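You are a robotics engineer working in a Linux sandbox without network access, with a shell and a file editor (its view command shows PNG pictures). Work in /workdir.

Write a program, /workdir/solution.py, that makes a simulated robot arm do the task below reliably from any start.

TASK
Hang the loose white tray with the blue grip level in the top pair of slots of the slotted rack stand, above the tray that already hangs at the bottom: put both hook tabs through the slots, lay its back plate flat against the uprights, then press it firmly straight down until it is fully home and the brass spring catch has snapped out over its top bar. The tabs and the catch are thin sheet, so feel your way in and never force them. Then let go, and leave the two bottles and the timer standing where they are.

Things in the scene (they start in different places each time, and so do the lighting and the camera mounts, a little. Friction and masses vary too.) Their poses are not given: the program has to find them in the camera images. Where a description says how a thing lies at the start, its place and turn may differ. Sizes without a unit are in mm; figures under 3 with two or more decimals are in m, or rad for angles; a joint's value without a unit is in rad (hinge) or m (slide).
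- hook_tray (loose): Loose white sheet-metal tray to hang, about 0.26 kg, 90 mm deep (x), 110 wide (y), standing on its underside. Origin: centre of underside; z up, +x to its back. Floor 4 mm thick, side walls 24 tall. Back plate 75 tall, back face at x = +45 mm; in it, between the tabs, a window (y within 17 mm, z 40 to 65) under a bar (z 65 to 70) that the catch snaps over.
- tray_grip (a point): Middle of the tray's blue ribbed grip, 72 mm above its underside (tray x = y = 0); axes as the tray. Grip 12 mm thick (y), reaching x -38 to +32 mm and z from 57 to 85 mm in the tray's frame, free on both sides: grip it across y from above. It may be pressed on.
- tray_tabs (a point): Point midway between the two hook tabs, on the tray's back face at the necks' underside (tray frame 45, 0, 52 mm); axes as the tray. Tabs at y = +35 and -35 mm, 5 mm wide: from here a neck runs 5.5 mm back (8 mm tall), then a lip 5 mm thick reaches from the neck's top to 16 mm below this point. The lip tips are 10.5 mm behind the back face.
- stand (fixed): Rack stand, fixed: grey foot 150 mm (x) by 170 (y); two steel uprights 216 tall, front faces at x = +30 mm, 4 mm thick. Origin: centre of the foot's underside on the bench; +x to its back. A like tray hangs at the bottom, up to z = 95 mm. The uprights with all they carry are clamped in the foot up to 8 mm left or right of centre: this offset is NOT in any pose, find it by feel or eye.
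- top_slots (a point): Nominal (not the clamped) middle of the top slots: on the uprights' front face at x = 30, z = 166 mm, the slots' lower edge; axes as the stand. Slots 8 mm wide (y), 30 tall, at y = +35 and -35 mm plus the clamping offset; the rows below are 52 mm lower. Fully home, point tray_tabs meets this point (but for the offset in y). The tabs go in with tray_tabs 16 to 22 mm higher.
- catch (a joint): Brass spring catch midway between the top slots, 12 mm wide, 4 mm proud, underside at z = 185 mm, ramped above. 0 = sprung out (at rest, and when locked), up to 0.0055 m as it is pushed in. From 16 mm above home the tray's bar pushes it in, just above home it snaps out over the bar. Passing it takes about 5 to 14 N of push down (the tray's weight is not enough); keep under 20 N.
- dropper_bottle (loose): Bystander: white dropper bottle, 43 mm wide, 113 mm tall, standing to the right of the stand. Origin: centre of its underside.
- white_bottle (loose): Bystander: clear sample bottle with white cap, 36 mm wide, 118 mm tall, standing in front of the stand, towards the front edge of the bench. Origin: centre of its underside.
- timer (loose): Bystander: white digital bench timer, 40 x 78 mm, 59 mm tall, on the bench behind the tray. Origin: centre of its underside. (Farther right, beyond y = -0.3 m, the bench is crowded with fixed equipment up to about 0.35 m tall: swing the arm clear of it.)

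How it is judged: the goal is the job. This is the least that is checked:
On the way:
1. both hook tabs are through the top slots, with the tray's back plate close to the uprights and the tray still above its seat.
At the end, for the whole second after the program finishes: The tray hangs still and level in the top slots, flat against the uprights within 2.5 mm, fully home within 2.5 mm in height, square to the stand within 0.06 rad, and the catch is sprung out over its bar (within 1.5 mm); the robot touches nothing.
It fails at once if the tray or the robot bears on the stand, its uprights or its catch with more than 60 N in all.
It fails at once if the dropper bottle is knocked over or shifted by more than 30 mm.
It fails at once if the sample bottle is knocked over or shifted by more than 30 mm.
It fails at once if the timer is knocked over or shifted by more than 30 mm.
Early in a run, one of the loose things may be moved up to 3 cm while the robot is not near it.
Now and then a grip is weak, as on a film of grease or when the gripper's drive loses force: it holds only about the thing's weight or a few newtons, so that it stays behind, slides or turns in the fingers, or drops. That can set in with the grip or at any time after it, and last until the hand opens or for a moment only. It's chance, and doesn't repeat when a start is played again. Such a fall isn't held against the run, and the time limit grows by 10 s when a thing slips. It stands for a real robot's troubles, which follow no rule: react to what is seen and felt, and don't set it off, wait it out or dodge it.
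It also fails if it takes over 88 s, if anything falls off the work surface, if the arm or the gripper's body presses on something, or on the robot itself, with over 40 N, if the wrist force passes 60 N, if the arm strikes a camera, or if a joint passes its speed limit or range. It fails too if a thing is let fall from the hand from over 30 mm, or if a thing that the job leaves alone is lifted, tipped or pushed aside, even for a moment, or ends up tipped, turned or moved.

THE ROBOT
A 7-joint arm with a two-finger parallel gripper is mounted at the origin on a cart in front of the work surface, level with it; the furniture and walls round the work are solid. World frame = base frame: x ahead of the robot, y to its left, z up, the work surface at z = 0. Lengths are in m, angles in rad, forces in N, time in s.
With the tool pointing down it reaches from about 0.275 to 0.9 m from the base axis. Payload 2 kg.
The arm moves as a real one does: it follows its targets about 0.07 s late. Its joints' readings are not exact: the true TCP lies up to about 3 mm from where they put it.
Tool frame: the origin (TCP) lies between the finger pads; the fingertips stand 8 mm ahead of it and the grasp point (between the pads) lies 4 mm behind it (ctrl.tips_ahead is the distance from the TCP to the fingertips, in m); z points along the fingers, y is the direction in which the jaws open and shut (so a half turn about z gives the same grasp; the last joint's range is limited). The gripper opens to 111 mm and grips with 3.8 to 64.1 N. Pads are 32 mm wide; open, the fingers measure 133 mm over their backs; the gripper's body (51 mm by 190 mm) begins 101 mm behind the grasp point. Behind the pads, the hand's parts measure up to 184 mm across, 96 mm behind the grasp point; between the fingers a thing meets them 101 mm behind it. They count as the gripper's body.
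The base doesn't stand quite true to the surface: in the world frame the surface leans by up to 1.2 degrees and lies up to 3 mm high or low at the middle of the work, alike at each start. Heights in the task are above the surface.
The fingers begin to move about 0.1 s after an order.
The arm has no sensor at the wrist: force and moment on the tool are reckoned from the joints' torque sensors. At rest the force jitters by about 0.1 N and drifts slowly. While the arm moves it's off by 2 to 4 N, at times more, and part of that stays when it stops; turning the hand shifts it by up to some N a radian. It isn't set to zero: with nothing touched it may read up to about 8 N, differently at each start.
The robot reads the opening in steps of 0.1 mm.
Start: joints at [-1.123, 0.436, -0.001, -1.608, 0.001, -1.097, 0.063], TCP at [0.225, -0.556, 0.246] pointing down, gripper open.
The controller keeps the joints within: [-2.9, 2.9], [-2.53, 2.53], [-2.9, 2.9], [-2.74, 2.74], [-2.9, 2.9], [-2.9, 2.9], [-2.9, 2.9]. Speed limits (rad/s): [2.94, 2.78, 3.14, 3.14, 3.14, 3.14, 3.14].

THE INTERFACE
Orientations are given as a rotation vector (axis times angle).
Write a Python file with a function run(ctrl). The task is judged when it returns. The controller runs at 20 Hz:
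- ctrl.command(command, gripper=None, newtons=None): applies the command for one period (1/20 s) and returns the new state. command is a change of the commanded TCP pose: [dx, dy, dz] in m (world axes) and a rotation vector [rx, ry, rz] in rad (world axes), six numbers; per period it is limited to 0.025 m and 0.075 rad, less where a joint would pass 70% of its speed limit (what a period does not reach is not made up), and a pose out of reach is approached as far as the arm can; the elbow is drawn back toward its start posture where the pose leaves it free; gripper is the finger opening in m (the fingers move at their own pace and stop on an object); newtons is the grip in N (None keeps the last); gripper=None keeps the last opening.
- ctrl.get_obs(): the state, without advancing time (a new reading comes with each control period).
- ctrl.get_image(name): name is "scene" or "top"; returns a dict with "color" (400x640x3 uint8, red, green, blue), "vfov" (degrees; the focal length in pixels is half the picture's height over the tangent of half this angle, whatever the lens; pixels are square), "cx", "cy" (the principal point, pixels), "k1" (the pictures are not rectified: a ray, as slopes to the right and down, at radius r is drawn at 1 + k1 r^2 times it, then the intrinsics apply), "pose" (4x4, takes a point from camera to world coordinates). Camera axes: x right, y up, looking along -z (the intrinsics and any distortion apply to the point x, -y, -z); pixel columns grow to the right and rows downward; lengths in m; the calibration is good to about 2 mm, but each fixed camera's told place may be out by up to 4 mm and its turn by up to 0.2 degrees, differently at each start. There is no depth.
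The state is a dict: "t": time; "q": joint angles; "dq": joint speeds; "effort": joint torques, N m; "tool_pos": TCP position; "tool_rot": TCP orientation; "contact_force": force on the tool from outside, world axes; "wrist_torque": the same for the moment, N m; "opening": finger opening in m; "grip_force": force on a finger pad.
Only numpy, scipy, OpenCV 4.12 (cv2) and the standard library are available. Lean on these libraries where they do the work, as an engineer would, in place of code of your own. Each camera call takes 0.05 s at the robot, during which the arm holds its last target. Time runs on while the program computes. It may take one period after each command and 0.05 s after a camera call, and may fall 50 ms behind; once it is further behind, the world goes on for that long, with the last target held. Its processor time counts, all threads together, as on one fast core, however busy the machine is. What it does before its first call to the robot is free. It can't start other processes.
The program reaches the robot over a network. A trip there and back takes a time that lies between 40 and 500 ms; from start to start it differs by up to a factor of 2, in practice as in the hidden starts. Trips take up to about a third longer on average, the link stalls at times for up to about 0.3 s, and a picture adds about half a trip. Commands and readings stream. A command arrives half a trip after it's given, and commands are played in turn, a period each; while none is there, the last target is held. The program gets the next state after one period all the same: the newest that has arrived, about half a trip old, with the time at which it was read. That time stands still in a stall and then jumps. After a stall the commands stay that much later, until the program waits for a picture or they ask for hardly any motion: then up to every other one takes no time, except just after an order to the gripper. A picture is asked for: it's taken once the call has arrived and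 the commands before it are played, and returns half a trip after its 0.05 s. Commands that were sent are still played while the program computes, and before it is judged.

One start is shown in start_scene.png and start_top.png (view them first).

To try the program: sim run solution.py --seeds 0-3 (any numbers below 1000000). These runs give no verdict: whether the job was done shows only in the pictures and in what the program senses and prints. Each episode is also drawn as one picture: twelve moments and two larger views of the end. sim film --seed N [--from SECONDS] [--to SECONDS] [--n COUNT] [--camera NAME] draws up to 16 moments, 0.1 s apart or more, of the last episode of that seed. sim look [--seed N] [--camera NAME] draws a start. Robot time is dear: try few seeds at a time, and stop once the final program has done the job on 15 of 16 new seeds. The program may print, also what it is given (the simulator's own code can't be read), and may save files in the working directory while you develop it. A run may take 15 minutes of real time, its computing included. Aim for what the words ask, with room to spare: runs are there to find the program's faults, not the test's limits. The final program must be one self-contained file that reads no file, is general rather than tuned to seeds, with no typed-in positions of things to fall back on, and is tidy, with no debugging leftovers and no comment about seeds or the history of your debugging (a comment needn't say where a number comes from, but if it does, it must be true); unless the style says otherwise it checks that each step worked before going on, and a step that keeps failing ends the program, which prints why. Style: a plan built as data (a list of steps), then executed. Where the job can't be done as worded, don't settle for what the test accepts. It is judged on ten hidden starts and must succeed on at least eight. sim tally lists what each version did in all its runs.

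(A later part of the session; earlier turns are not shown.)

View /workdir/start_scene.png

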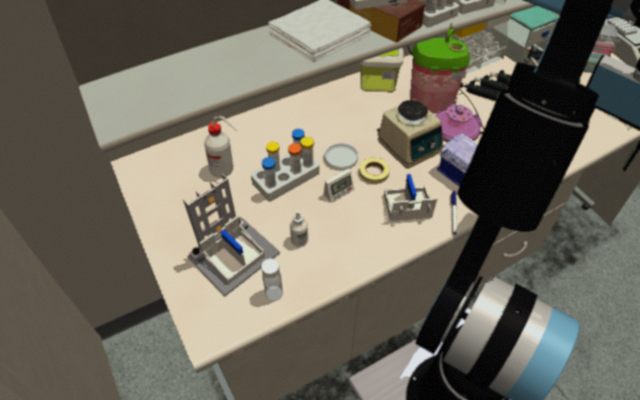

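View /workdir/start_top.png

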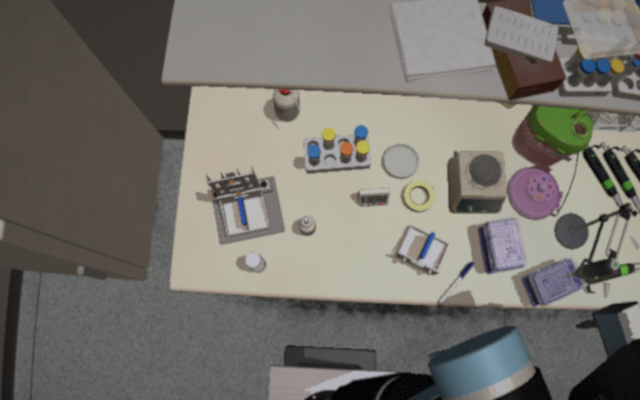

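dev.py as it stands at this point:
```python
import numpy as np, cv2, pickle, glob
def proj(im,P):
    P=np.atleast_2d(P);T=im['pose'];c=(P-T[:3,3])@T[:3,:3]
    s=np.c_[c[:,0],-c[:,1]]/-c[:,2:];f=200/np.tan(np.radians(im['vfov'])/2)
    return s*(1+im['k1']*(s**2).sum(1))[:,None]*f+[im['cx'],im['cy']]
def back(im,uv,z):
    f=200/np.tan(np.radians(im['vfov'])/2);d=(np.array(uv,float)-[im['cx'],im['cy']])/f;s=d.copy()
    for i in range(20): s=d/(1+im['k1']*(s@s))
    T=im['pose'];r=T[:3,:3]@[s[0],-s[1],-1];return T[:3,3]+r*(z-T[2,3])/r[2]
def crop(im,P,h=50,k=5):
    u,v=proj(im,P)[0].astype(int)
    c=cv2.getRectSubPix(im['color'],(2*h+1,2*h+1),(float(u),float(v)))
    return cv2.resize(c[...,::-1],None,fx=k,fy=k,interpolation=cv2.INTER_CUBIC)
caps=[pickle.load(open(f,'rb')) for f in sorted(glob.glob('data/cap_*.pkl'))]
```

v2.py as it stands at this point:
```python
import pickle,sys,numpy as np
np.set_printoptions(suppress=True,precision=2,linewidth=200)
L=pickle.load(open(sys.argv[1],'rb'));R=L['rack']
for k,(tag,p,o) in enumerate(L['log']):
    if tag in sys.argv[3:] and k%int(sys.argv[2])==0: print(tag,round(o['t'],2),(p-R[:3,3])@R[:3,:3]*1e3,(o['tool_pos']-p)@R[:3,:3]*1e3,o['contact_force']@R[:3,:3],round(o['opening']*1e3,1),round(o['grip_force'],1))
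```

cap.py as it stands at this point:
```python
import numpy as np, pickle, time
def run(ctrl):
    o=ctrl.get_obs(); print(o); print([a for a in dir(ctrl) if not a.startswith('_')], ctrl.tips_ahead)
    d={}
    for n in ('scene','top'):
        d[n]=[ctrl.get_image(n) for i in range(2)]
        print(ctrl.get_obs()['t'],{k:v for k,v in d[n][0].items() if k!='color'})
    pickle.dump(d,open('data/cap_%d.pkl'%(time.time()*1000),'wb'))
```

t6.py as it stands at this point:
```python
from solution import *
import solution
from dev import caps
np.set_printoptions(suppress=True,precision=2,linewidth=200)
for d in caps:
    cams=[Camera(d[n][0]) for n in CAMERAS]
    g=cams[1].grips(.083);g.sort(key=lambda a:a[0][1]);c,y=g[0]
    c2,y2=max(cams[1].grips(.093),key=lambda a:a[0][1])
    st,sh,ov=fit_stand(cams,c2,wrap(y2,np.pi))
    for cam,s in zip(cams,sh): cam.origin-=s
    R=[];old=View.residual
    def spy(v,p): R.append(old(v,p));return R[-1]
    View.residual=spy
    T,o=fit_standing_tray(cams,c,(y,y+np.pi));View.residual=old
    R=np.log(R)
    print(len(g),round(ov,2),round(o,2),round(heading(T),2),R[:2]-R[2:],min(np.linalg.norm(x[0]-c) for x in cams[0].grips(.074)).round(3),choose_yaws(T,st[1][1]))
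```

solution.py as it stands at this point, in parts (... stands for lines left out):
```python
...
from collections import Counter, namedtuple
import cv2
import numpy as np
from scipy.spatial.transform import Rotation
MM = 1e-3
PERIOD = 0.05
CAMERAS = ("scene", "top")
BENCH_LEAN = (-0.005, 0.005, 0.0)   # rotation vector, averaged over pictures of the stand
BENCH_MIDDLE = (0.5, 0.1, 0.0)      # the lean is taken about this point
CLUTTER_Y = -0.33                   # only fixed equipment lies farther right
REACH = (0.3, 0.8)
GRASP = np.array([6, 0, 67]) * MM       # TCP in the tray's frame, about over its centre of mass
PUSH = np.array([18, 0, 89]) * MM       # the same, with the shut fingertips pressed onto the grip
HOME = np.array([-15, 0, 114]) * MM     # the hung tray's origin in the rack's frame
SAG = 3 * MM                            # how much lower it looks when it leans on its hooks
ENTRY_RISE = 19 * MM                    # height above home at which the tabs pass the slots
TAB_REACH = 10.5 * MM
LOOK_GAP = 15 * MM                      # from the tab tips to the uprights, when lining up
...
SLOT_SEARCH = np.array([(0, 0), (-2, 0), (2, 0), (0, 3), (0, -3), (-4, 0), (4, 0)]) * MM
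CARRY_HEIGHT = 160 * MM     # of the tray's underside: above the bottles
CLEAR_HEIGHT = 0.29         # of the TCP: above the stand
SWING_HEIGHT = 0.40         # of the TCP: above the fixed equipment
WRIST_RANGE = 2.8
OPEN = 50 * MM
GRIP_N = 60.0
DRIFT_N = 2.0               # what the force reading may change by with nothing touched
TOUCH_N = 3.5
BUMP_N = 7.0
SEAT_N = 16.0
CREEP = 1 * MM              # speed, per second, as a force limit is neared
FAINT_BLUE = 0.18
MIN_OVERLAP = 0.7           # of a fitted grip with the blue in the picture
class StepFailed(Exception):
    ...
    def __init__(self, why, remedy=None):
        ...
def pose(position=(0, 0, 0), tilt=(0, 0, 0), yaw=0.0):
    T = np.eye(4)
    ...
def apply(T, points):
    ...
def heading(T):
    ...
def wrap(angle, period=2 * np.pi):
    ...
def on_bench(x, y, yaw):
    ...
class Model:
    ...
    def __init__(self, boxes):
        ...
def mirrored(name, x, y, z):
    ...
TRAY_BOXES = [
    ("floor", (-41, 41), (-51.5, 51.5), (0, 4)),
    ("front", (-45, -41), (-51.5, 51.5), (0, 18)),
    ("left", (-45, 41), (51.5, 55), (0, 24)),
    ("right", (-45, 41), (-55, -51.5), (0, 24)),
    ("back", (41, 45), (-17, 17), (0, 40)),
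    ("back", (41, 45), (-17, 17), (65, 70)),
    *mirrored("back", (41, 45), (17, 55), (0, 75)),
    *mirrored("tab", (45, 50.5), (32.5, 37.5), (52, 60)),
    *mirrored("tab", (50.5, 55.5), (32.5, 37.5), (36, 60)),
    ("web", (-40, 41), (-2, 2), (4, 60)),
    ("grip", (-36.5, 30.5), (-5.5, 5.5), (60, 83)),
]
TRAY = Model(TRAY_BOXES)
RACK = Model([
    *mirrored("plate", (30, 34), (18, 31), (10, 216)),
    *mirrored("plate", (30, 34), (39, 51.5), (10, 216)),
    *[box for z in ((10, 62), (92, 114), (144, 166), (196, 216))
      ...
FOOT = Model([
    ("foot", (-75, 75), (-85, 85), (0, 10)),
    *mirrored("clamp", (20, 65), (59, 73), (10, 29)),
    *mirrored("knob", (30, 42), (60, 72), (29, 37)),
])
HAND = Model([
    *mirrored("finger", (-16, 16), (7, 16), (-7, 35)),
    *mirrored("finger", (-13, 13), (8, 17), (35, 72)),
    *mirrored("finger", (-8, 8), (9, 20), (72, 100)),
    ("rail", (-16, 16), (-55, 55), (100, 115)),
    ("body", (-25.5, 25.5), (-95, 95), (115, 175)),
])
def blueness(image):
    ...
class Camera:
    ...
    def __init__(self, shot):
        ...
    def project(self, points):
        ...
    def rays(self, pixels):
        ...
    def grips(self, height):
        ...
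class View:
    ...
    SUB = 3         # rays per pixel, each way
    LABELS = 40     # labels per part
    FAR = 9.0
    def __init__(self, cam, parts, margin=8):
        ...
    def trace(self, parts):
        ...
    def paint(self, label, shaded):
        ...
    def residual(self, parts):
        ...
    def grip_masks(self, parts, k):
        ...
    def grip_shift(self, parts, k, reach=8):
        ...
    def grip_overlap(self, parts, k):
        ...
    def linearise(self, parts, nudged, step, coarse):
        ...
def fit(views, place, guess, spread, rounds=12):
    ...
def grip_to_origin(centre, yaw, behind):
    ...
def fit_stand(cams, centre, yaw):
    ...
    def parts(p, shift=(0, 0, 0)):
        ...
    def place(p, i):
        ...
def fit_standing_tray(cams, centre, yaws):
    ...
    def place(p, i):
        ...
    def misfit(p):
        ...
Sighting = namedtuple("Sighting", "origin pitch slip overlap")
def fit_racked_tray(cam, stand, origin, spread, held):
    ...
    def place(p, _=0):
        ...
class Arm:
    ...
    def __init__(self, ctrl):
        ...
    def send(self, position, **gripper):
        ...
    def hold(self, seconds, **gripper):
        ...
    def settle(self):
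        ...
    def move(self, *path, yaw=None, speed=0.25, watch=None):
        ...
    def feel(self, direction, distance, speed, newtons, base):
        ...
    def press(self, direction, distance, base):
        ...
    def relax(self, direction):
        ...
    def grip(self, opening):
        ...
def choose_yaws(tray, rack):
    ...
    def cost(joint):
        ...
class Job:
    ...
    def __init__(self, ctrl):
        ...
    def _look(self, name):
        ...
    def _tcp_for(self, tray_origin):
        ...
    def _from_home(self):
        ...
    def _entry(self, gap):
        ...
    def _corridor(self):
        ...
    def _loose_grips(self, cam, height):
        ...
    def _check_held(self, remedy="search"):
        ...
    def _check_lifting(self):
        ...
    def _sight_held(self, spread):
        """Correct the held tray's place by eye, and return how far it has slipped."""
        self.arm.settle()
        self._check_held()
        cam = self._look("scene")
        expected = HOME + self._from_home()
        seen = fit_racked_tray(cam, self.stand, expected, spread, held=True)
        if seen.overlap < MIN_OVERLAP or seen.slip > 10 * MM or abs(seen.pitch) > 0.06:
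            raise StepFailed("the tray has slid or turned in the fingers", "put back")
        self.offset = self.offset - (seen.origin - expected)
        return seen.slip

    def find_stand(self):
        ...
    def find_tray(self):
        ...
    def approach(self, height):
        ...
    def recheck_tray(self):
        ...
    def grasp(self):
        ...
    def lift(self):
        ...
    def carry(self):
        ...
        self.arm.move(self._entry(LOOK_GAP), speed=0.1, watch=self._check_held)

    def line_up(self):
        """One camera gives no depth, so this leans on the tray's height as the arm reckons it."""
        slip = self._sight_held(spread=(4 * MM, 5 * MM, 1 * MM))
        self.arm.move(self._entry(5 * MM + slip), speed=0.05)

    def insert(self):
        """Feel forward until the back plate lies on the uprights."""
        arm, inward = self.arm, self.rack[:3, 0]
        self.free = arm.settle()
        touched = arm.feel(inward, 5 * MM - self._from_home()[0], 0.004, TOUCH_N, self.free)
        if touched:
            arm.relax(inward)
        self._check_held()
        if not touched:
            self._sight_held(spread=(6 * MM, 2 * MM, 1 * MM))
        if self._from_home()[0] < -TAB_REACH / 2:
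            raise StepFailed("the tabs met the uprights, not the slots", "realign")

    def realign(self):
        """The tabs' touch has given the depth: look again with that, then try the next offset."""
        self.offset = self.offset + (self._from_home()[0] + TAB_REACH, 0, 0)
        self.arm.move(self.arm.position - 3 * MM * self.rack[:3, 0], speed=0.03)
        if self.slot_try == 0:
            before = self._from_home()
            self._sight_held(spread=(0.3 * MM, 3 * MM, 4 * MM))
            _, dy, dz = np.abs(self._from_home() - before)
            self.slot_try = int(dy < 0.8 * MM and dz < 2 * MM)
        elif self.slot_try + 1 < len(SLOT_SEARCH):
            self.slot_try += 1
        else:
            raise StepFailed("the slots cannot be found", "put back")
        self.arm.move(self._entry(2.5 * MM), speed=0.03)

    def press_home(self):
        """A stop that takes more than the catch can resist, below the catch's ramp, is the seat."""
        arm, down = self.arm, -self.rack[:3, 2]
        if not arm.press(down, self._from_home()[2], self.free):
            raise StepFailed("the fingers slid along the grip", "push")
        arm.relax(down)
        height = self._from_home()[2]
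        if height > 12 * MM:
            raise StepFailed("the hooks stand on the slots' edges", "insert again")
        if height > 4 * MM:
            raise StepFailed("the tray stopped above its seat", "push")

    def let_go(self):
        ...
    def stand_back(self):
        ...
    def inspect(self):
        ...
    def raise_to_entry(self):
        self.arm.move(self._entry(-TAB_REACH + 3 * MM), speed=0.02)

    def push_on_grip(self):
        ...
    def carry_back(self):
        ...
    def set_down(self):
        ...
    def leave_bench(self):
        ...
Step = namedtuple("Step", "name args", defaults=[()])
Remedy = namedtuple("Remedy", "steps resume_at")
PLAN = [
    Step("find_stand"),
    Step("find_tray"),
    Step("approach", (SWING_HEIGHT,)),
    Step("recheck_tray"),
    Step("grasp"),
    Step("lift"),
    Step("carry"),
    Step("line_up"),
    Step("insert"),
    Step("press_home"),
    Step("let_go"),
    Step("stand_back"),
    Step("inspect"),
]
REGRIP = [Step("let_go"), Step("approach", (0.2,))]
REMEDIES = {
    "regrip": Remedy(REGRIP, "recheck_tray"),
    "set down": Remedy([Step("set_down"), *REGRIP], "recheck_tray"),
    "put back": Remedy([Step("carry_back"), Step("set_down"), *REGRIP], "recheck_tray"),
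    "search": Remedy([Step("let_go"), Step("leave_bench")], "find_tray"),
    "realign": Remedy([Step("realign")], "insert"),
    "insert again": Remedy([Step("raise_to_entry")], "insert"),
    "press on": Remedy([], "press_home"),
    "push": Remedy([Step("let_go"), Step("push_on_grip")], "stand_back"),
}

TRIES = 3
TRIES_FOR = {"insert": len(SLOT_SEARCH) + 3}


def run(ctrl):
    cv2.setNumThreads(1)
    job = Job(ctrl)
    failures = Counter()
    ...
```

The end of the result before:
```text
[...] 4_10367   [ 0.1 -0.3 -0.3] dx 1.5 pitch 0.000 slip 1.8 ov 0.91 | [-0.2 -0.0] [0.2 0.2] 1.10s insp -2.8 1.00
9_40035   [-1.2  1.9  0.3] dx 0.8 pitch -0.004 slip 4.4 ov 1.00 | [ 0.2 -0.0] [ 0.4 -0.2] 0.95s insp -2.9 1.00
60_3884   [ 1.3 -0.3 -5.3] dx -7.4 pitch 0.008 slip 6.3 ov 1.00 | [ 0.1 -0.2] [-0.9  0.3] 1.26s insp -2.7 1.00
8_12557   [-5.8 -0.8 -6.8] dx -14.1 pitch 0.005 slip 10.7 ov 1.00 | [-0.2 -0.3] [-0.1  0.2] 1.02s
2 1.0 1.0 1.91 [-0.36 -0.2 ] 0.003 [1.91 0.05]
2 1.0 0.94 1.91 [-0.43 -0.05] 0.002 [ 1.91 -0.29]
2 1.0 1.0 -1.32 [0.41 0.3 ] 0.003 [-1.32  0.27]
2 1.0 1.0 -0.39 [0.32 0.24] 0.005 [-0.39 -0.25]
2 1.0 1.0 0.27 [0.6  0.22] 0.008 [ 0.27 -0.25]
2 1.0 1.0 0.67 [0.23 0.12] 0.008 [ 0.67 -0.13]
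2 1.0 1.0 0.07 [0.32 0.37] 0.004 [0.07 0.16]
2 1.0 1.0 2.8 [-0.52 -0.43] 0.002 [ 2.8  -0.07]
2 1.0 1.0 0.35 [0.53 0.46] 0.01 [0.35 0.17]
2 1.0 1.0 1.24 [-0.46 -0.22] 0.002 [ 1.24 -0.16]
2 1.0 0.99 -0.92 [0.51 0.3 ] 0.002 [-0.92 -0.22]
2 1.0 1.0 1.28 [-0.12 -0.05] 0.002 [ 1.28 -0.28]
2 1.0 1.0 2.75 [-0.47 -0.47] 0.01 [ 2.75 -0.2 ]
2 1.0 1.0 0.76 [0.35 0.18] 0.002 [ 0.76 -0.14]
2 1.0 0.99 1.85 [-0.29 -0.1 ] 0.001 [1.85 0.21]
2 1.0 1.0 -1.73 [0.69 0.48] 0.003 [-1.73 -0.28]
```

```bash
cd /workdir; python3 - <<'E'
s=open('solution.py').read()
def rep(a,b,new):
    global s
    i=s.index(a);j=s.index(b,i) if b else len(s)
    s=s[:i]+new+s[j:]
def sub(a,b):
    global s
    assert s.count(a)==1,a
    s=s.replace(a,b)
sub('seen.slip > 10 * MM','seen.slip > 14 * MM')
rep('    def insert(self)','    def realign','''    def insert(self):
        """Feel forward until the back plate lies on the uprights."""
        arm, inward = self.arm, self.rack[:3, 0]
        self.free = arm.settle()
        touched = arm.feel(inward, 7 * MM - min(self._from_home()[0], 0), 0.004, TOUCH_N, self.free)
        if touched:
            arm.relax(inward)
        self._check_held()
        if not touched:
            # Either the tray has come up short, or the uprights have pushed it back in the fingers.
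            self._sight_held(spread=(6 * MM, 2 * MM, 1 * MM))
            if abs(self._from_home()[0]) > 3 * MM:
                raise StepFailed("the uprights were not felt")
        if self._from_home()[0] < -TAB_REACH / 2:
            raise StepFailed("the tabs met the uprights, not the slots", "realign")

''')
sub('''            raise StepFailed("the fingers slid along the grip", "push")
''','''            self._check_held("push")
            if (self.free - arm.hold(0.2)) @ down < TOUCH_N:
                raise StepFailed("the tray did not come to rest on its hooks", "insert again")
            raise StepFailed("the fingers slid along the grip", "push")
''')
sub('''        self.arm.move(self._entry(-TAB_REACH + 3 * MM), speed=0.02)
''','''        arm, up = self.arm, self.rack[:3, 2]
        if arm.feel(up, ENTRY_RISE - self._from_home()[2], 0.006, BUMP_N, self.free):
            raise StepFailed("the tray is held down in the slots", "push")
        arm.move(arm.position - 3 * MM * self.rack[:3, 0], speed=0.02)
''')
sub('TRIES_FOR = {"insert": len(SLOT_SEARCH) + 3}','TRIES_FOR = {"insert": len(SLOT_SEARCH) + 2}')
open('solution.py','w').write(s)
E
mkdir -p data0; mv data/cap_* data0/; sed -i "s/for i in range(2)\]/for i in range(1)]/; s/(time.time()\*1000)/(abs(o['contact_force'][0])*1e7)/" cap.py; sim run cap.py --seeds 100-127 | grep -c ran; cat >> t6.py <<'E'
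    OUT=globals().setdefault('OUT',[]);im=d['scene'][0];a=crop(im,T[:3,3]+[0,0,.04],40,3)
    u0=proj(im,T[:3,3]+[0,0,.04])[0].astype(int)-40
    e=((cams[0].project(apply(T,[[.045,-.055,.075],[.045,.055,.075]]))-u0+.5)*3).astype(int);cv2.line(a,tuple(e[0]),tuple(e[1]),(0,0,255),1);OUT.append(a)
cv2.imwrite('a.png',np.vstack([np.hstack(OUT[i:i+7]) for i in range(0,28,7)]))
E
sed -i 's/from dev import caps/from dev import caps,crop,proj/' t6.py; OPENBLAS_NUM_THREADS=1 python3 t6.py
python3 - <<'E'
from solution import *
import pickle
L=pickle.load(open('data/r_1799221318_12557.pkl','rb'))
c=Camera(L['img'][4][2]);c.origin-=L['shifts'][0]
g=min(c.grips(.074),key=lambda g:np.linalg.norm(g[0]-[.48,-.04]));print(g,fit_standing_tray([c],g[0],[-2.93]))
cs=[Camera(L['img'][i][2]) for i in (2,3)]
for c,s in zip(cs,L['shifts']): c.origin-=s
for k in ([0],[1],[0,1]): print(fit_standing_tray([cs[i] for i in k],np.array([.465,-.025]),[-2.93])[0][:2,3])
E
```

View /workdir/a.png

```text
28
2 1.0 1.0 0.83 [-0.25 -0.05] 0.006 [0.83 0.2 ]
2 1.0 1.0 -0.28 [0.74 0.7 ] 0.003 [-0.28  0.07]
2 1.0 1.0 -0.19 [0.57 0.67] 0.002 [-0.19  0.09]
2 1.0 1.0 -0.92 [0.81 0.61] 0.005 [-0.92 -0.1 ]
2 1.0 1.0 0.2 [0.68 0.59] 0.01 [0.2 0. ]
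2 0.99 1.0 0.9 [-0.15 -0.09] 0.002 [ 0.9  -0.08]
2 1.0 1.0 2.38 [-0.53 -0.16] 0.004 [2.38 0.05]
2 1.0 1.0 -0.23 [0.61 0.42] 0.005 [-0.23 -0.21]
2 0.99 1.0 -1.77 [0.47 0.14] 0.002 [-1.77  0.15]
2 1.0 1.0 2.88 [-0.39 -0.36] 0.004 [-3.07  0.27]
2 1.0 1.0 -2.5 [-0.25 -0.28] 0.001 [-2.5   0.15]
2 1.0 1.0 -2.1 [0.11 0.12] 0.001 [-2.1  0.1]
2 1.0 1.0 -1.74 [0.43 0.25] 0.002 [-1.74  0.25]
2 1.0 1.0 1.08 [-0.14 -0.18] 0.001 [1.08 0.29]
2 1.0 1.0 -1.19 [0.08 0.12] 0.004 [-1.19 -0.  ]
2 1.0 1.0 2.49 [-0.4 -0.2] 0.002 [ 2.49 -0.09]
2 1.0 0.99 2.46 [-0.4  -0.24] 0.005 [ 2.46 -0.19]
2 1.0 0.96 -2.2 [0.1  0.05] 0.004 [-2.2  -0.12]
2 1.0 0.99 0.97 [-0.21 -0.04] 0.003 [ 0.97 -0.29]
2 1.0 1.0 2.5 [-0.22 -0.04] 0.003 [ 2.5  -0.02]
2 0.99 1.0 -0.31 [0.56 0.41] 0.001 [-0.31 -0.28]
2 1.0 1.0 0.28 [0.34 0.41] 0.004 [0.28 0.06]
2 1.0 0.99 -0.27 [0.47 0.27] 0.004 [-0.27 -0.23]
2 1.0 1.0 2.96 [-0.13 -0.12] 0.004 [-0.19  2.95]
2 1.0 1.0 -2.44 [-0.38 -0.3 ] 0.005 [-2.44  0.12]
2 1.0 1.0 2.11 [-0.45 -0.26] 0.004 [ 2.11 -0.17]
2 1.0 1.0 -0.6 [0.87 0.42] 0.002 [-0.6  -0.17]
2 1.0 1.0 -1.58 [0.63 0.17] 0.008 [-1.58  0.22]
(array([ 0.48189712, -0.03823049]), np.float64(-2.998542018704306)) (array([[-9.76786445e-01,  2.14157047e-01,  4.99995833e-03,
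         4.78966071e-01],
       [-2.14132627e-01, -9.76791799e-01,  4.99995833e-03,
        -3.87846271e-02],
       [ 5.95469461e-03,  3.81323731e-03,  9.99975000e-01,
         7.99092779e-04],
       [ 0.00000000e+00,  0.00000000e+00,  0.00000000e+00,
         1.00000000e+00]]), np.float64(1.0))
[ 0.46292223 -0.02568663]
[ 0.46239524 -0.0246338 ]
[ 0.46274886 -0.02511445]
```

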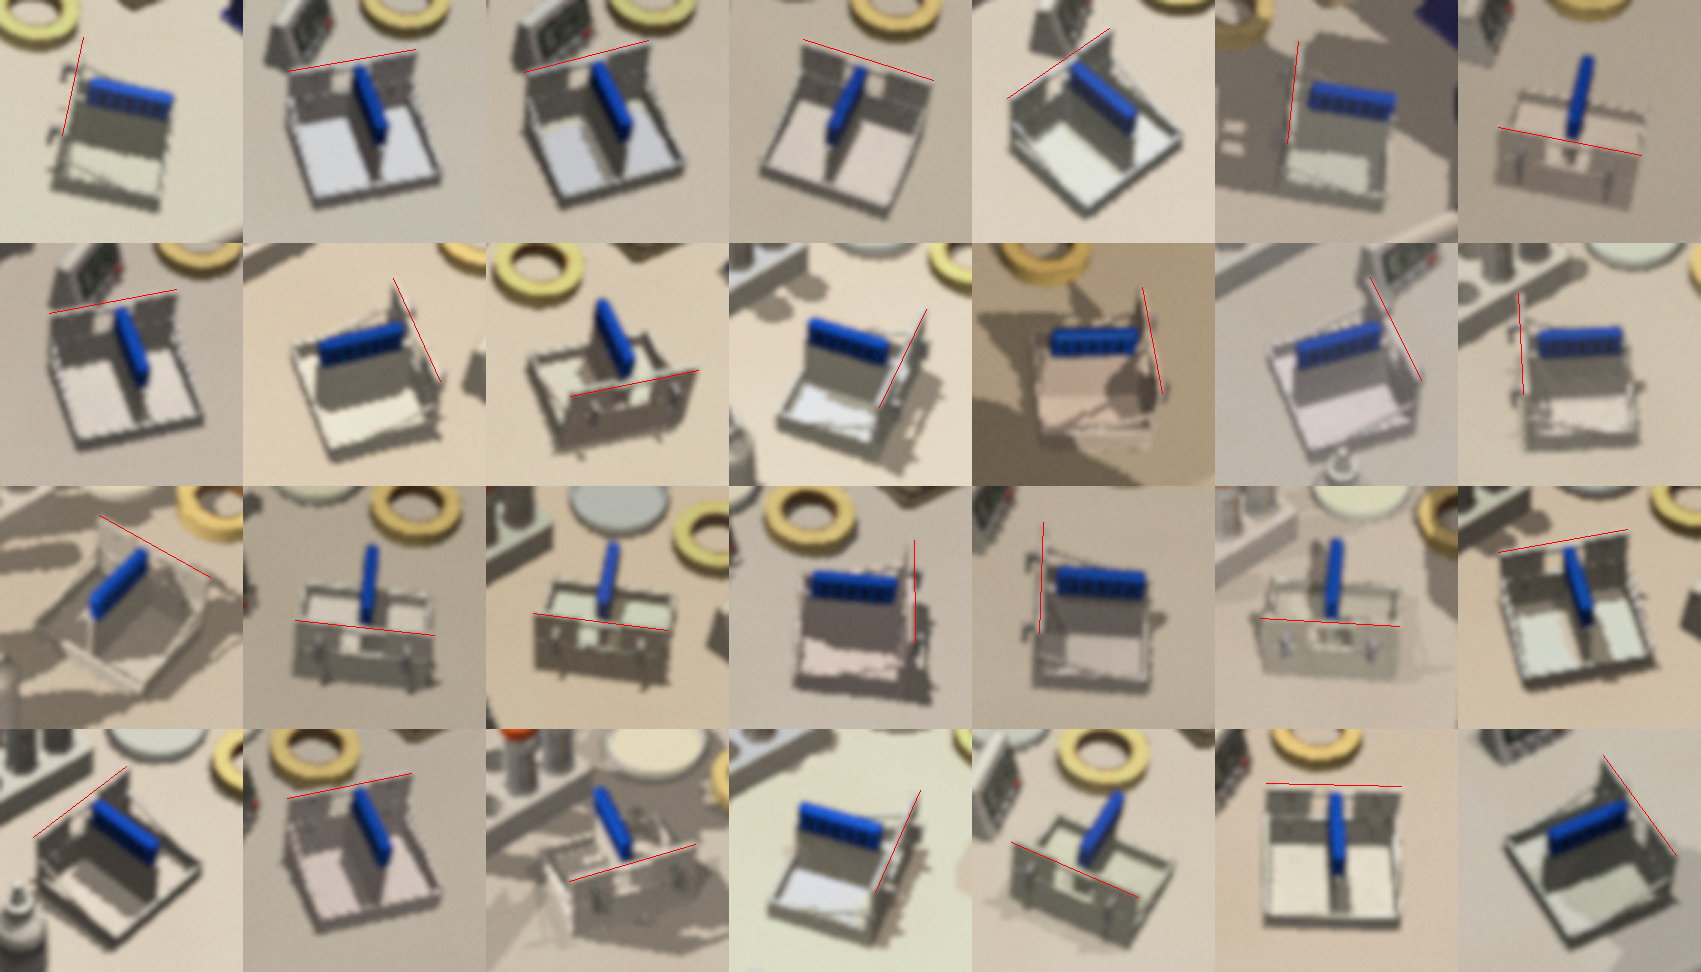

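```bash
cd /workdir; python3 - <<'E'
import glob,os
F=sorted(glob.glob('data/cap_*'));M=sorted(F,key=os.path.getmtime);print([100+M.index(F[k]) for k in (9,23)],F[9],F[23])
E
sed -i "s/\.013/.017/" f1.py
for a in edge:25 low13:21; do m=${a%:*}; (cat solution.py wrap.py f1.py; echo "MODE='$m'") > x_$m.py; echo == $m; sim run x_$m.py --seeds ${a#*:} | grep -v drawn; done
```

```text
[116, 123] data/cap_1849952.pkl data/cap_62681062.pkl
== edge
seed 25: ran (67.53 s, 2.73 s of it while the program computed)
  peaks (forces smoothed over 0.04 s; joint_speed as a share of its limit): {'wrist_N': 15.26, 'joint_speed': 0.26}
  printed:
    data/r_1799221643_12557.pkl
       fit_stand (array([0.591, 0.241]), -0.08, 1.0)
       fit_standing_tray (array([ 0.463, -0.025]), -2.93, 1.0, 2)
       fit_standing_tray (array([ 0.479, -0.039]), -2.93, 1.0, 1)
       fit_racked_tray (array([-14.115,  -6.018,  -0.387]), array([ 0.005, 11.014,  1.   ]))
       insert 34.5 [ 2.417 -0.286 19.301] F [-4.2 -0.7 -0.5] [0.2 1.  1.4]
       press_home 39.5 [-1.382 -0.122  9.052] F [-5.8 -1.8  0.3] [ 0.7  0.3 17.5]
    39.5 s, press_home: the tray stopped above its seat
       push_on_grip 55.1 [-2.394 -0.097 41.289] F [-1.7 -2.   0. ] [1.6 0.8 3.4]
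    55.1 s, push_on_grip: no tray hangs in the top slots
    65.0 s, find_tray: no loose tray is standing upright on the bench
    65.5 s, find_tray: no loose tray is standing upright on the bench
    66.1 s, find_tray: no loose tray is standing upright on the bench
    Giving up: find_tray keeps failing.
       max q7 2.699649044786384 min grip 40.23638606071472
1 run
== low13
seed 21: ran (73.93 s, 4.4 s of it while the program computed)
  peaks (forces smoothed over 0.04 s; joint_speed as a share of its limit): {'wrist_N': 40.26, 'joint_speed': 0.4}
  printed:
    data/r_1799221710_29942.pkl
       fit_stand (array([0.528, 0.317]), -0.25, 1.0)
       fit_standing_tray (array([ 0.469, -0.047]), 1.16, 1.0, 2)
       fit_standing_tray (array([ 0.485, -0.074]), 1.16, 1.0, 1)
       fit_racked_tray (array([-12.604,  -0.945,  -0.138]), array([ 0.016, 15.595,  1.   ]))
    23.4 s, line_up: the tray has slid or turned in the fingers
       fit_standing_tray (array([ 0.483, -0.073]), 1.15, 1.0, 1)
       fit_racked_tray (array([ 1.827, -0.303, -0.293]), array([0.022, 1.429, 1.   ]))
       insert 56.2 [ 0.657 -0.218 18.87 ] F [-7.  -0.9 -0.6] [0.5 0.3 1.8]
       press_home 66.8 [ 0.379  0.342 -0.742] F [-8.7 -2.1 -1.7] [-2.9  0.3 18.5]
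       fit_racked_tray (array([ 0.041,  0.756, -2.754]), array([0.007, 0.715, 1.   ]))
    The tray hangs in the top slots.
       max q7 1.275358407733434 min grip 59.976550340652466
1 run
```

```bash
cd /workdir; python3 v2.py data/r_1799221643_12557.pkl 3 insert press_home | tail -55; python3 v2.py data/r_1799221710_29942.pkl 3 carry_back set_down let_go | head -95
```

```text
insert 31.32 [ -1.4    6.02 200.39] [-1.32  0.39  0.42] [-0.36 -1.35 -1.9 ] 11.8 40.2
insert 31.49 [ -0.8    6.02 200.39] [-1.12  0.13  0.42] [-0.51 -1.26 -1.7 ] 11.8 40.2
insert 31.63 [ -0.2    6.02 200.39] [-1.06 -0.04  0.42] [-0.54 -1.08 -1.73] 11.8 40.2
insert 31.77 [  0.4    6.02 200.39] [-1.07 -0.09  0.42] [-0.6  -1.33 -2.37] 11.8 40.2
insert 31.93 [  1.     6.02 200.39] [-1.07 -0.09  0.42] [-0.93 -1.45 -2.42] 11.8 40.2
insert 32.07 [  1.6    6.02 200.39] [-1.11 -0.09  0.42] [-0.97 -1.14 -2.35] 11.8 40.2
insert 32.23 [  2.2    6.02 200.39] [-1.04 -0.09  0.42] [-0.88 -1.45 -2.39] 11.8 40.2
insert 32.39 [  2.8    6.02 200.39] [-1.   -0.09  0.42] [-0.5  -1.37 -2.22] 11.8 40.2
insert 32.53 [  3.4    6.02 200.39] [-1.04 -0.09  0.42] [-0.31 -1.39 -2.25] 11.8 40.2
insert 32.67 [  4.     6.02 200.39] [-1.07 -0.09  0.42] [-0.19 -1.52 -1.95] 11.8 40.2
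insert 32.83 [  4.6    6.02 200.39] [-1.07 -0.09  0.42] [-0.03 -1.68 -1.77] 11.8 40.2
insert 32.98 [  5.2    6.02 200.39] [-1.07 -0.09  0.42] [-0.13 -1.7  -1.66] 11.8 40.2
insert 33.12 [  5.8    6.02 200.39] [-1.08 -0.09  0.42] [-0.35 -1.65 -1.65] 11.8 40.2
insert 33.29 [  6.4    6.02 200.39] [-1.01 -0.09  0.42] [-0.26 -1.6  -1.85] 11.8 40.2
insert 33.42 [  7.     6.02 200.39] [-1.3  -0.2   0.37] [-0.92 -1.76 -1.54] 11.8 40.2
insert 33.59 [  7.6    6.02 200.39] [-1.3  -0.22  0.35] [-1.6  -1.75 -1.49] 11.8 40.2
insert 33.73 [  7.93   6.02 200.39] [-1.55 -0.31  0.25] [-2.92 -1.59 -0.96] 11.8 40.2
insert 33.88 [  7.93   6.02 200.39] [-0.87 -0.31  0.23] [-3.49 -1.98 -0.81] 11.8 40.2
insert 34.04 [  7.93   6.02 200.39] [-0.44 -0.3   0.27] [-2.84 -1.78 -1.23] 11.8 40.2
insert 34.18 [  7.93   6.02 200.39] [-0.44 -0.3   0.27] [-2.81 -1.85 -1.34] 11.8 40.2
insert 34.33 [  7.71   6.02 200.39] [-0.21 -0.3   0.28] [-2.96 -2.14 -1.34] 11.8 40.2
insert 34.48 [  7.29   6.02 200.39] [ 0.24 -0.29  0.3 ] [-3.25 -2.46 -1.34] 11.8 40.2
insert 34.63 [  5.03   6.02 200.39] [ 2.91 -0.12  0.31] [-2.8  -2.11 -1.51] 11.8 40.2
press_home 34.76 [  3.79   6.02 200.19] [ 4.18 -0.05  0.38] [-2.04 -2.08 -0.93] 11.8 40.2
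press_home 34.93 [  3.79   6.02 199.59] [ 1.91 -0.2   0.78] [ 0.61 -1.75 -1.59] 11.8 40.2
press_home 35.05 [  3.79   6.02 198.99] [ 0.62 -0.07  2.02] [ 0.86 -1.85 -1.34] 11.8 40.2
press_home 35.23 [  3.79   6.02 198.39] [ 0.57 -0.01  2.38] [ 0.87 -2.07 -1.54] 11.8 40.2
press_home 35.38 [  3.79   6.02 197.79] [ 0.39 -0.18  2.4 ] [ 1.21 -2.19 -1.54] 11.8 40.2
press_home 35.52 [  3.79   6.02 197.19] [ 0.2  -0.22  1.87] [ 1.32 -1.84 -1.32] 11.8 40.2
press_home 35.67 [  3.79   6.02 196.59] [ 0.03 -0.12  1.53] [ 1.21 -2.   -1.09] 11.8 40.2
press_home 35.83 [  3.79   6.02 195.99] [ 0.01 -0.06  1.5 ] [ 1.34 -2.06 -0.72] 11.8 40.2
press_home 35.99 [  3.79   6.02 195.39] [ 0.02 -0.06  1.5 ] [ 1.24 -1.97 -0.62] 11.8 40.2
press_home 36.03 [  3.79   6.02 194.79] [ 0.01 -0.06  1.92] [ 1.33 -2.02 -0.76] 11.8 40.2
press_home 36.27 [  3.79   6.02 194.79] [-0.13 -0.1   1.21] [ 0.14 -2.3   1.74] 11.8 40.2
press_home 36.43 [  3.79   6.02 194.26] [-0.12 -0.1   1.67] [-0.39 -2.49  2.79] 11.8 40.2
press_home 36.58 [  3.79   6.02 193.79] [-0.05 -0.13  1.6 ] [-0.45 -2.14  2.78] 11.8 40.2
press_home 36.73 [  3.79   6.02 193.32] [-0.05 -0.12  1.46] [-0.75 -2.37  2.88] 11.8 40.2
press_home 36.88 [  3.79   6.02 192.85] [-0.09 -0.11  1.37] [-0.43 -2.58  3.  ] 11.8 40.2
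press_home 37.03 [  3.79   6.02 192.39] [-0.05 -0.1   1.4 ] [-0.59 -2.69  3.15] 11.8 40.2
press_home 37.19 [  3.79   6.02 191.93] [-0.02 -0.09  1.36] [-0.31 -2.25  3.22] 11.8 40.2
press_home 37.3 [  3.79   6.02 191.47] [-0.02 -0.09  1.48] [-0.44 -2.08  3.13] 11.8 40.2
press_home 37.47 [  3.79   6.02 191.  ] [-0.05 -0.08  1.41] [-0.39 -2.13  3.21] 11.8 40.2
press_home 37.62 [  3.79   6.02 190.54] [-0.05 -0.07  1.39] [-0.27 -1.9   2.95] 11.8 40.2
press_home 37.77 [  3.79   6.02 190.08] [-0.04 -0.08  1.39] [-0.3  -2.2   3.07] 11.8 40.2
press_home 37.94 [  3.79   6.02 189.62] [-0.02 -0.1   1.35] [-0.32 -2.22  3.24] 11.8 40.2
press_home 37.98 [  3.79   6.02 189.16] [-0.02 -0.1   1.71] [-0.44 -2.32  3.05] 11.8 40.2
press_home 38.23 [  3.79   6.02 189.06] [-0.05 -0.1   1.55] [-2.41 -2.68  8.45] 11.7 60.0
press_home 38.38 [  3.79   6.02 188.84] [-0.05 -0.11  1.73] [-2.9  -2.86  9.85] 11.7 60.0
press_home 38.52 [  3.79   6.02 188.68] [-0.06 -0.12  1.83] [-3.7  -3.05 12.34] 11.7 60.0
press_home 38.68 [  3.79   6.02 188.53] [-0.06 -0.12  1.94] [-4.25 -3.2  13.74] 11.7 60.0
press_home 38.83 [  3.79   6.02 188.43] [-0.06 -0.12  2.03] [-4.64 -3.32 14.43] 11.7 60.0
press_home 38.98 [  3.79   6.02 188.43] [-0.06 -0.12  2.01] [-5.06 -3.46 15.23] 11.7 60.0
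press_home 39.13 [  3.79   6.02 188.43] [-0.06 -0.12  2.01] [-4.97 -3.47 15.13] 11.7 60.0
press_home 39.27 [  3.79   6.02 188.43] [-0.06 -0.12  2.01] [-4.97 -3.57 15.27] 11.7 60.0
press_home 39.42 [  3.79   6.02 189.86] [-0.06 -0.12  0.58] [-4.95 -3.59 15.27] 11.7 60.0
carry_back 23.52 [-36.05  -0.   203.65] [ 1.53 -0.09 -3.24] [-4.29  1.6  -2.67] 11.3 60.0
carry_back 23.68 [-39.59  -0.   211.95] [  5.07  -0.1  -11.53] [-4.47  1.49 -2.79] 11.3 60.0
carry_back 23.82 [-43.4   0.  220.9] [  8.33  -0.76 -18.5 ] [-3.84  2.15 -3.16] 11.3 60.0
carry_back 23.98 [-45.81   0.   226.55] [  6.61  -1.2  -15.52] [-4.57  1.58 -3.21] 11.3 60.0
carry_back 24.14 [-46.2   -3.57 227.  ] [ 3.43  3.74 -5.88] [-4.03  1.94 -3.5 ] 11.3 60.0
carry_back 24.27 [-47.14 -20.03 227.  ] [ 1.81 19.99 -0.98] [-4.17  1.95 -3.94] 11.3 60.0
carry_back 24.43 [-48.6  -45.47 227.  ] [ 2.28 45.29  1.18] [-4.36  3.04 -4.12] 11.3 60.0
carry_back 24.59 [-50.29 -75.   227.  ] [ 2.01 60.54 -0.87] [-4.55  2.77 -3.36] 11.3 60.0
carry_back 24.74 [ -51.93 -103.7   227.  ] [ 3.24 63.06  0.21] [-3.97  1.48 -3.92] 11.3 60.0
carry_back 24.88 [ -53.24 -126.7   227.  ] [ 3.24 58.27  0.98] [-2.9   2.75 -2.77] 11.3 60.0
carry_back 25.04 [ -53.95 -139.08  227.  ] [ 2.16 39.35  1.22] [-3.82  1.63 -3.16] 11.3 60.0
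carry_back 25.18 [ -53.41 -141.28  227.  ] [ 0.56 19.43  1.3 ] [-3.59  1.48 -2.36] 11.3 60.0
carry_back 25.35 [ -50.48 -147.66  227.  ] [-3.18  8.51  0.99] [-4.71  0.7  -3.24] 11.3 60.0
carry_back 25.49 [ -45.39 -158.72  227.  ] [-7.87 17.6   0.84] [-4.59  1.3  -3.26] 11.3 60.0
carry_back 25.62 [ -38.51 -173.7   227.  ] [-13.55  29.83   0.07] [-4.62  2.24 -2.82] 11.3 60.0
carry_back 25.78 [ -30.17 -191.84  227.  ] [-17.27  37.21  -0.45] [-4.58  1.58 -4.01] 11.3 60.0
carry_back 25.95 [ -20.73 -212.37  227.  ] [-19.26  41.78  -0.25] [-5.26  2.58 -2.99] 11.3 60.0
carry_back 26.09 [ -10.53 -234.55  227.  ] [-21.72  47.2   -0.19] [-4.4   2.14 -3.38] 11.3 60.0
carry_back 26.23 [   0.07 -257.62  227.  ] [-23.53  51.23  -0.15] [-4.17  1.32 -3.18] 11.3 60.0
carry_back 26.39 [  10.73 -280.81  227.  ] [-23.49  51.22  -0.1 ] [-4.78  1.32 -2.58] 11.3 60.0
carry_back 26.54 [  21.1  -303.37  227.  ] [-23.23  50.72  -0.08] [-5.11  1.8  -3.15] 11.3 60.0
carry_back 26.69 [  30.84 -324.54  227.  ] [-22.67  48.33  -0.28] [-5.59  1.47 -3.79] 11.3 60.0
carry_back 26.82 [  39.58 -343.56  227.  ] [-21.92  47.03   0.25] [-4.13  1.7  -3.15] 11.3 60.0
carry_back 26.98 [  46.99 -359.67  227.  ] [-18.71  40.23   0.41] [-5.68  1.16 -3.19] 11.3 60.0
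carry_back 27.13 [  52.71 -372.12  227.  ] [-15.4   32.92   0.29] [-6.01 -0.12 -2.39] 11.3 60.0
carry_back 27.29 [  56.4  -380.15  227.  ] [-10.88  23.05   0.25] [-4.74  0.69 -3.3 ] 11.3 60.0
carry_back 27.44 [  57.71 -382.99  227.  ] [-6.08 12.55  0.2 ] [-4.83 -0.76 -2.7 ] 11.3 60.0
set_down 27.54 [  57.71 -382.99  223.36] [-3.08  5.97  3.8 ] [-5.73 -0.48 -3.79] 11.3 60.0
set_down 27.74 [  57.71 -382.99  213.48] [-0.16 -0.27 13.69] [-5.86 -0.89 -3.81] 11.3 60.0
set_down 27.88 [  57.71 -382.99  198.92] [ 0.45  0.33 27.11] [-6.24 -0.74 -3.07] 11.3 60.0
set_down 28.04 [  57.71 -382.99  181.24] [ 0.7   0.19 35.71] [-5.79 -0.93 -2.72] 11.3 60.0
set_down 28.18 [  57.71 -382.99  162.  ] [ 0.07  0.08 41.12] [-4.7  -0.16 -3.27] 11.3 60.0
set_down 28.31 [  57.71 -382.99  142.76] [-0.04 -0.02 46.03] [-4.17  0.12 -2.51] 11.3 60.0
set_down 28.49 [  57.71 -382.99  125.08] [-0.12 -0.1  40.52] [-5.35 -0.49 -2.9 ] 11.3 60.0
set_down 28.64 [  57.71 -382.99  110.52] [-0.24 -0.12 35.57] [-4.58 -1.08 -2.06] 11.3 60.0
set_down 28.77 [  57.71 -382.99  100.64] [-0.31 -0.13 29.17] [-4.37 -0.79 -3.28] 11.3 60.0
set_down 28.91 [  57.71 -382.99   97.  ] [-0.26 -0.14 18.82] [-5.02 -0.44 -2.9 ] 11.3 60.0
set_down 29.1 [  57.71 -382.99   97.  ] [-0.24 -0.15  4.59] [-4.1  -0.75 -3.28] 11.3 60.0
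set_down 29.24 [  57.71 -382.99   97.  ] [-0.26 -0.15  0.2 ] [-4.77 -0.76 -3.27] 11.3 60.0
set_down 29.37 [  57.71 -382.99   97.  ] [-0.3  -0.18  0.11] [-4.48 -0.64 -2.79] 11.3 60.0
set_down 29.52 [  57.71 -382.99   97.  ] [-0.51 -0.17  0.19] [-4.4  -0.83 -2.9 ] 11.3 60.0
set_down 29.69 [  57.71 -382.99   95.95] [-0.28 -0.13  1.49] [-4.33 -0.56 -3.17] 11.3 60.0
set_down 29.83 [  57.71 -382.99   94.9 ] [ 0.09 -0.07  2.81] [-4.3  -0.69 -3.3 ] 11.3 60.0
set_down 29.99 [  57.71 -382.99   93.85] [ 0.17 -0.05  3.4 ] [-4.48 -0.34 -3.01] 11.3 60.0
set_down 30.12 [  57.71 -382.99   92.8 ] [ 0.29 -0.02  3.16] [-4.6  -0.28 -3.32] 11.3 60.0
set_down 30.29 [  57.71 -382.99   91.75] [0.5  0.01 2.9 ] [-4.46 -0.09 -3.31] 11.3 60.0
set_down 30.43 [  57.71 -382.99   90.7 ] [0.56 0.02 2.99] [-4.7  -0.25 -3.2 ] 11.3 60.0
set_down 30.59 [  57.71 -382.99   89.65] [ 0.18 -0.05  2.8 ] [-4.59 -0.44 -2.95] 11.3 60.0
set_down 30.74 [  57.71 -382.99   88.6 ] [ 0.08 -0.07  2.74] [-4.59 -0.4  -3.15] 11.3 60.0
set_down 30.89 [  57.71 -382.99   87.55] [ 0.03 -0.08  2.72] [-4.25 -0.61 -3.32] 11.3 60.0
set_down 31.03 [  57.71 -382.99   86.5 ] [ 0.01 -0.09  2.77] [-4.1  -0.62 -3.22] 11.3 60.0
set_down 31.19 [  57.71 -382.99   85.45] [-0.   -0.09  2.71] [-3.93 -0.63 -3.  ] 11.3 60.0
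set_down 31.34 [  57.71 -382.99   84.4 ] [-0.01 -0.09  2.71] [-4.43 -0.13 -3.11] 11.3 60.0
set_down 31.49 [  57.71 -382.99   83.35] [-0.01 -0.09  2.7 ] [-4.76 -0.09 -3.51] 11.3 60.0
set_down 31.65 [  57.71 -382.99   82.3 ] [-0.01 -0.09  2.65] [-4.84 -0.72 -3.69] 11.3 60.0
set_down 31.77 [  57.71 -382.99   81.25] [ 0.04 -0.1   2.99] [-6.38  0.11  8.35] 11.3 60.0
let_go 31.93 [  57.71 -382.99   81.25] [ 0.04 -0.1   2.91] [-8.31  1.07 23.11] 11.3 60.0
let_go 32.07 [  57.71 -382.99   81.25] [ 0.05 -0.1   2.85] [-11.99   1.95  36.93] 11.3 60.0
let_go 32.24 [  57.71 -382.99   81.25] [1.12 0.05 1.71] [-4.68 -1.24 -0.86] 25.0 0.0
let_go 32.39 [  57.71 -382.99   81.25] [ 0.3  -0.04  0.31] [-4.65 -0.8   0.06] 48.6 0.0
let_go 32.54 [  57.71 -382.99   81.25] [ 0.19 -0.14  0.26] [-4.58 -0.63  0.34] 49.9 0.0
let_go 32.69 [  57.71 -382.99   81.25] [ 0.04 -0.11  0.29] [-4.65 -0.63  0.22] 50.0 0.0
let_go 66.93 [-10.37   0.3  180.75] [-0.08  0.34 -0.19] [-13.19  -0.07  15.5 ] 11.8 60.0
let_go 67.08 [-10.37   0.3  180.75] [-0.07  0.36 -0.1 ] [-9.98  2.17  6.73] 11.8 60.0
let_go 67.22 [-10.37   0.3  180.75] [ 1.05  0.3  -0.01] [-3.29  1.27  0.85] 23.5 0.0
let_go 67.38 [-10.37   0.3  180.75] [ 1.35 -0.07 -0.  ] [-3.49  1.36  0.74] 48.6 0.0
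let_go 67.53 [-10.37   0.3  180.75] [ 0.86 -0.36 -0.04] [-3.74  1.52  0.76] 49.9 0.0
let_go 67.69 [-10.37   0.3  180.75] [ 0.55 -0.39  0.17] [-3.45  1.59  0.56] 50.0 0.0
```

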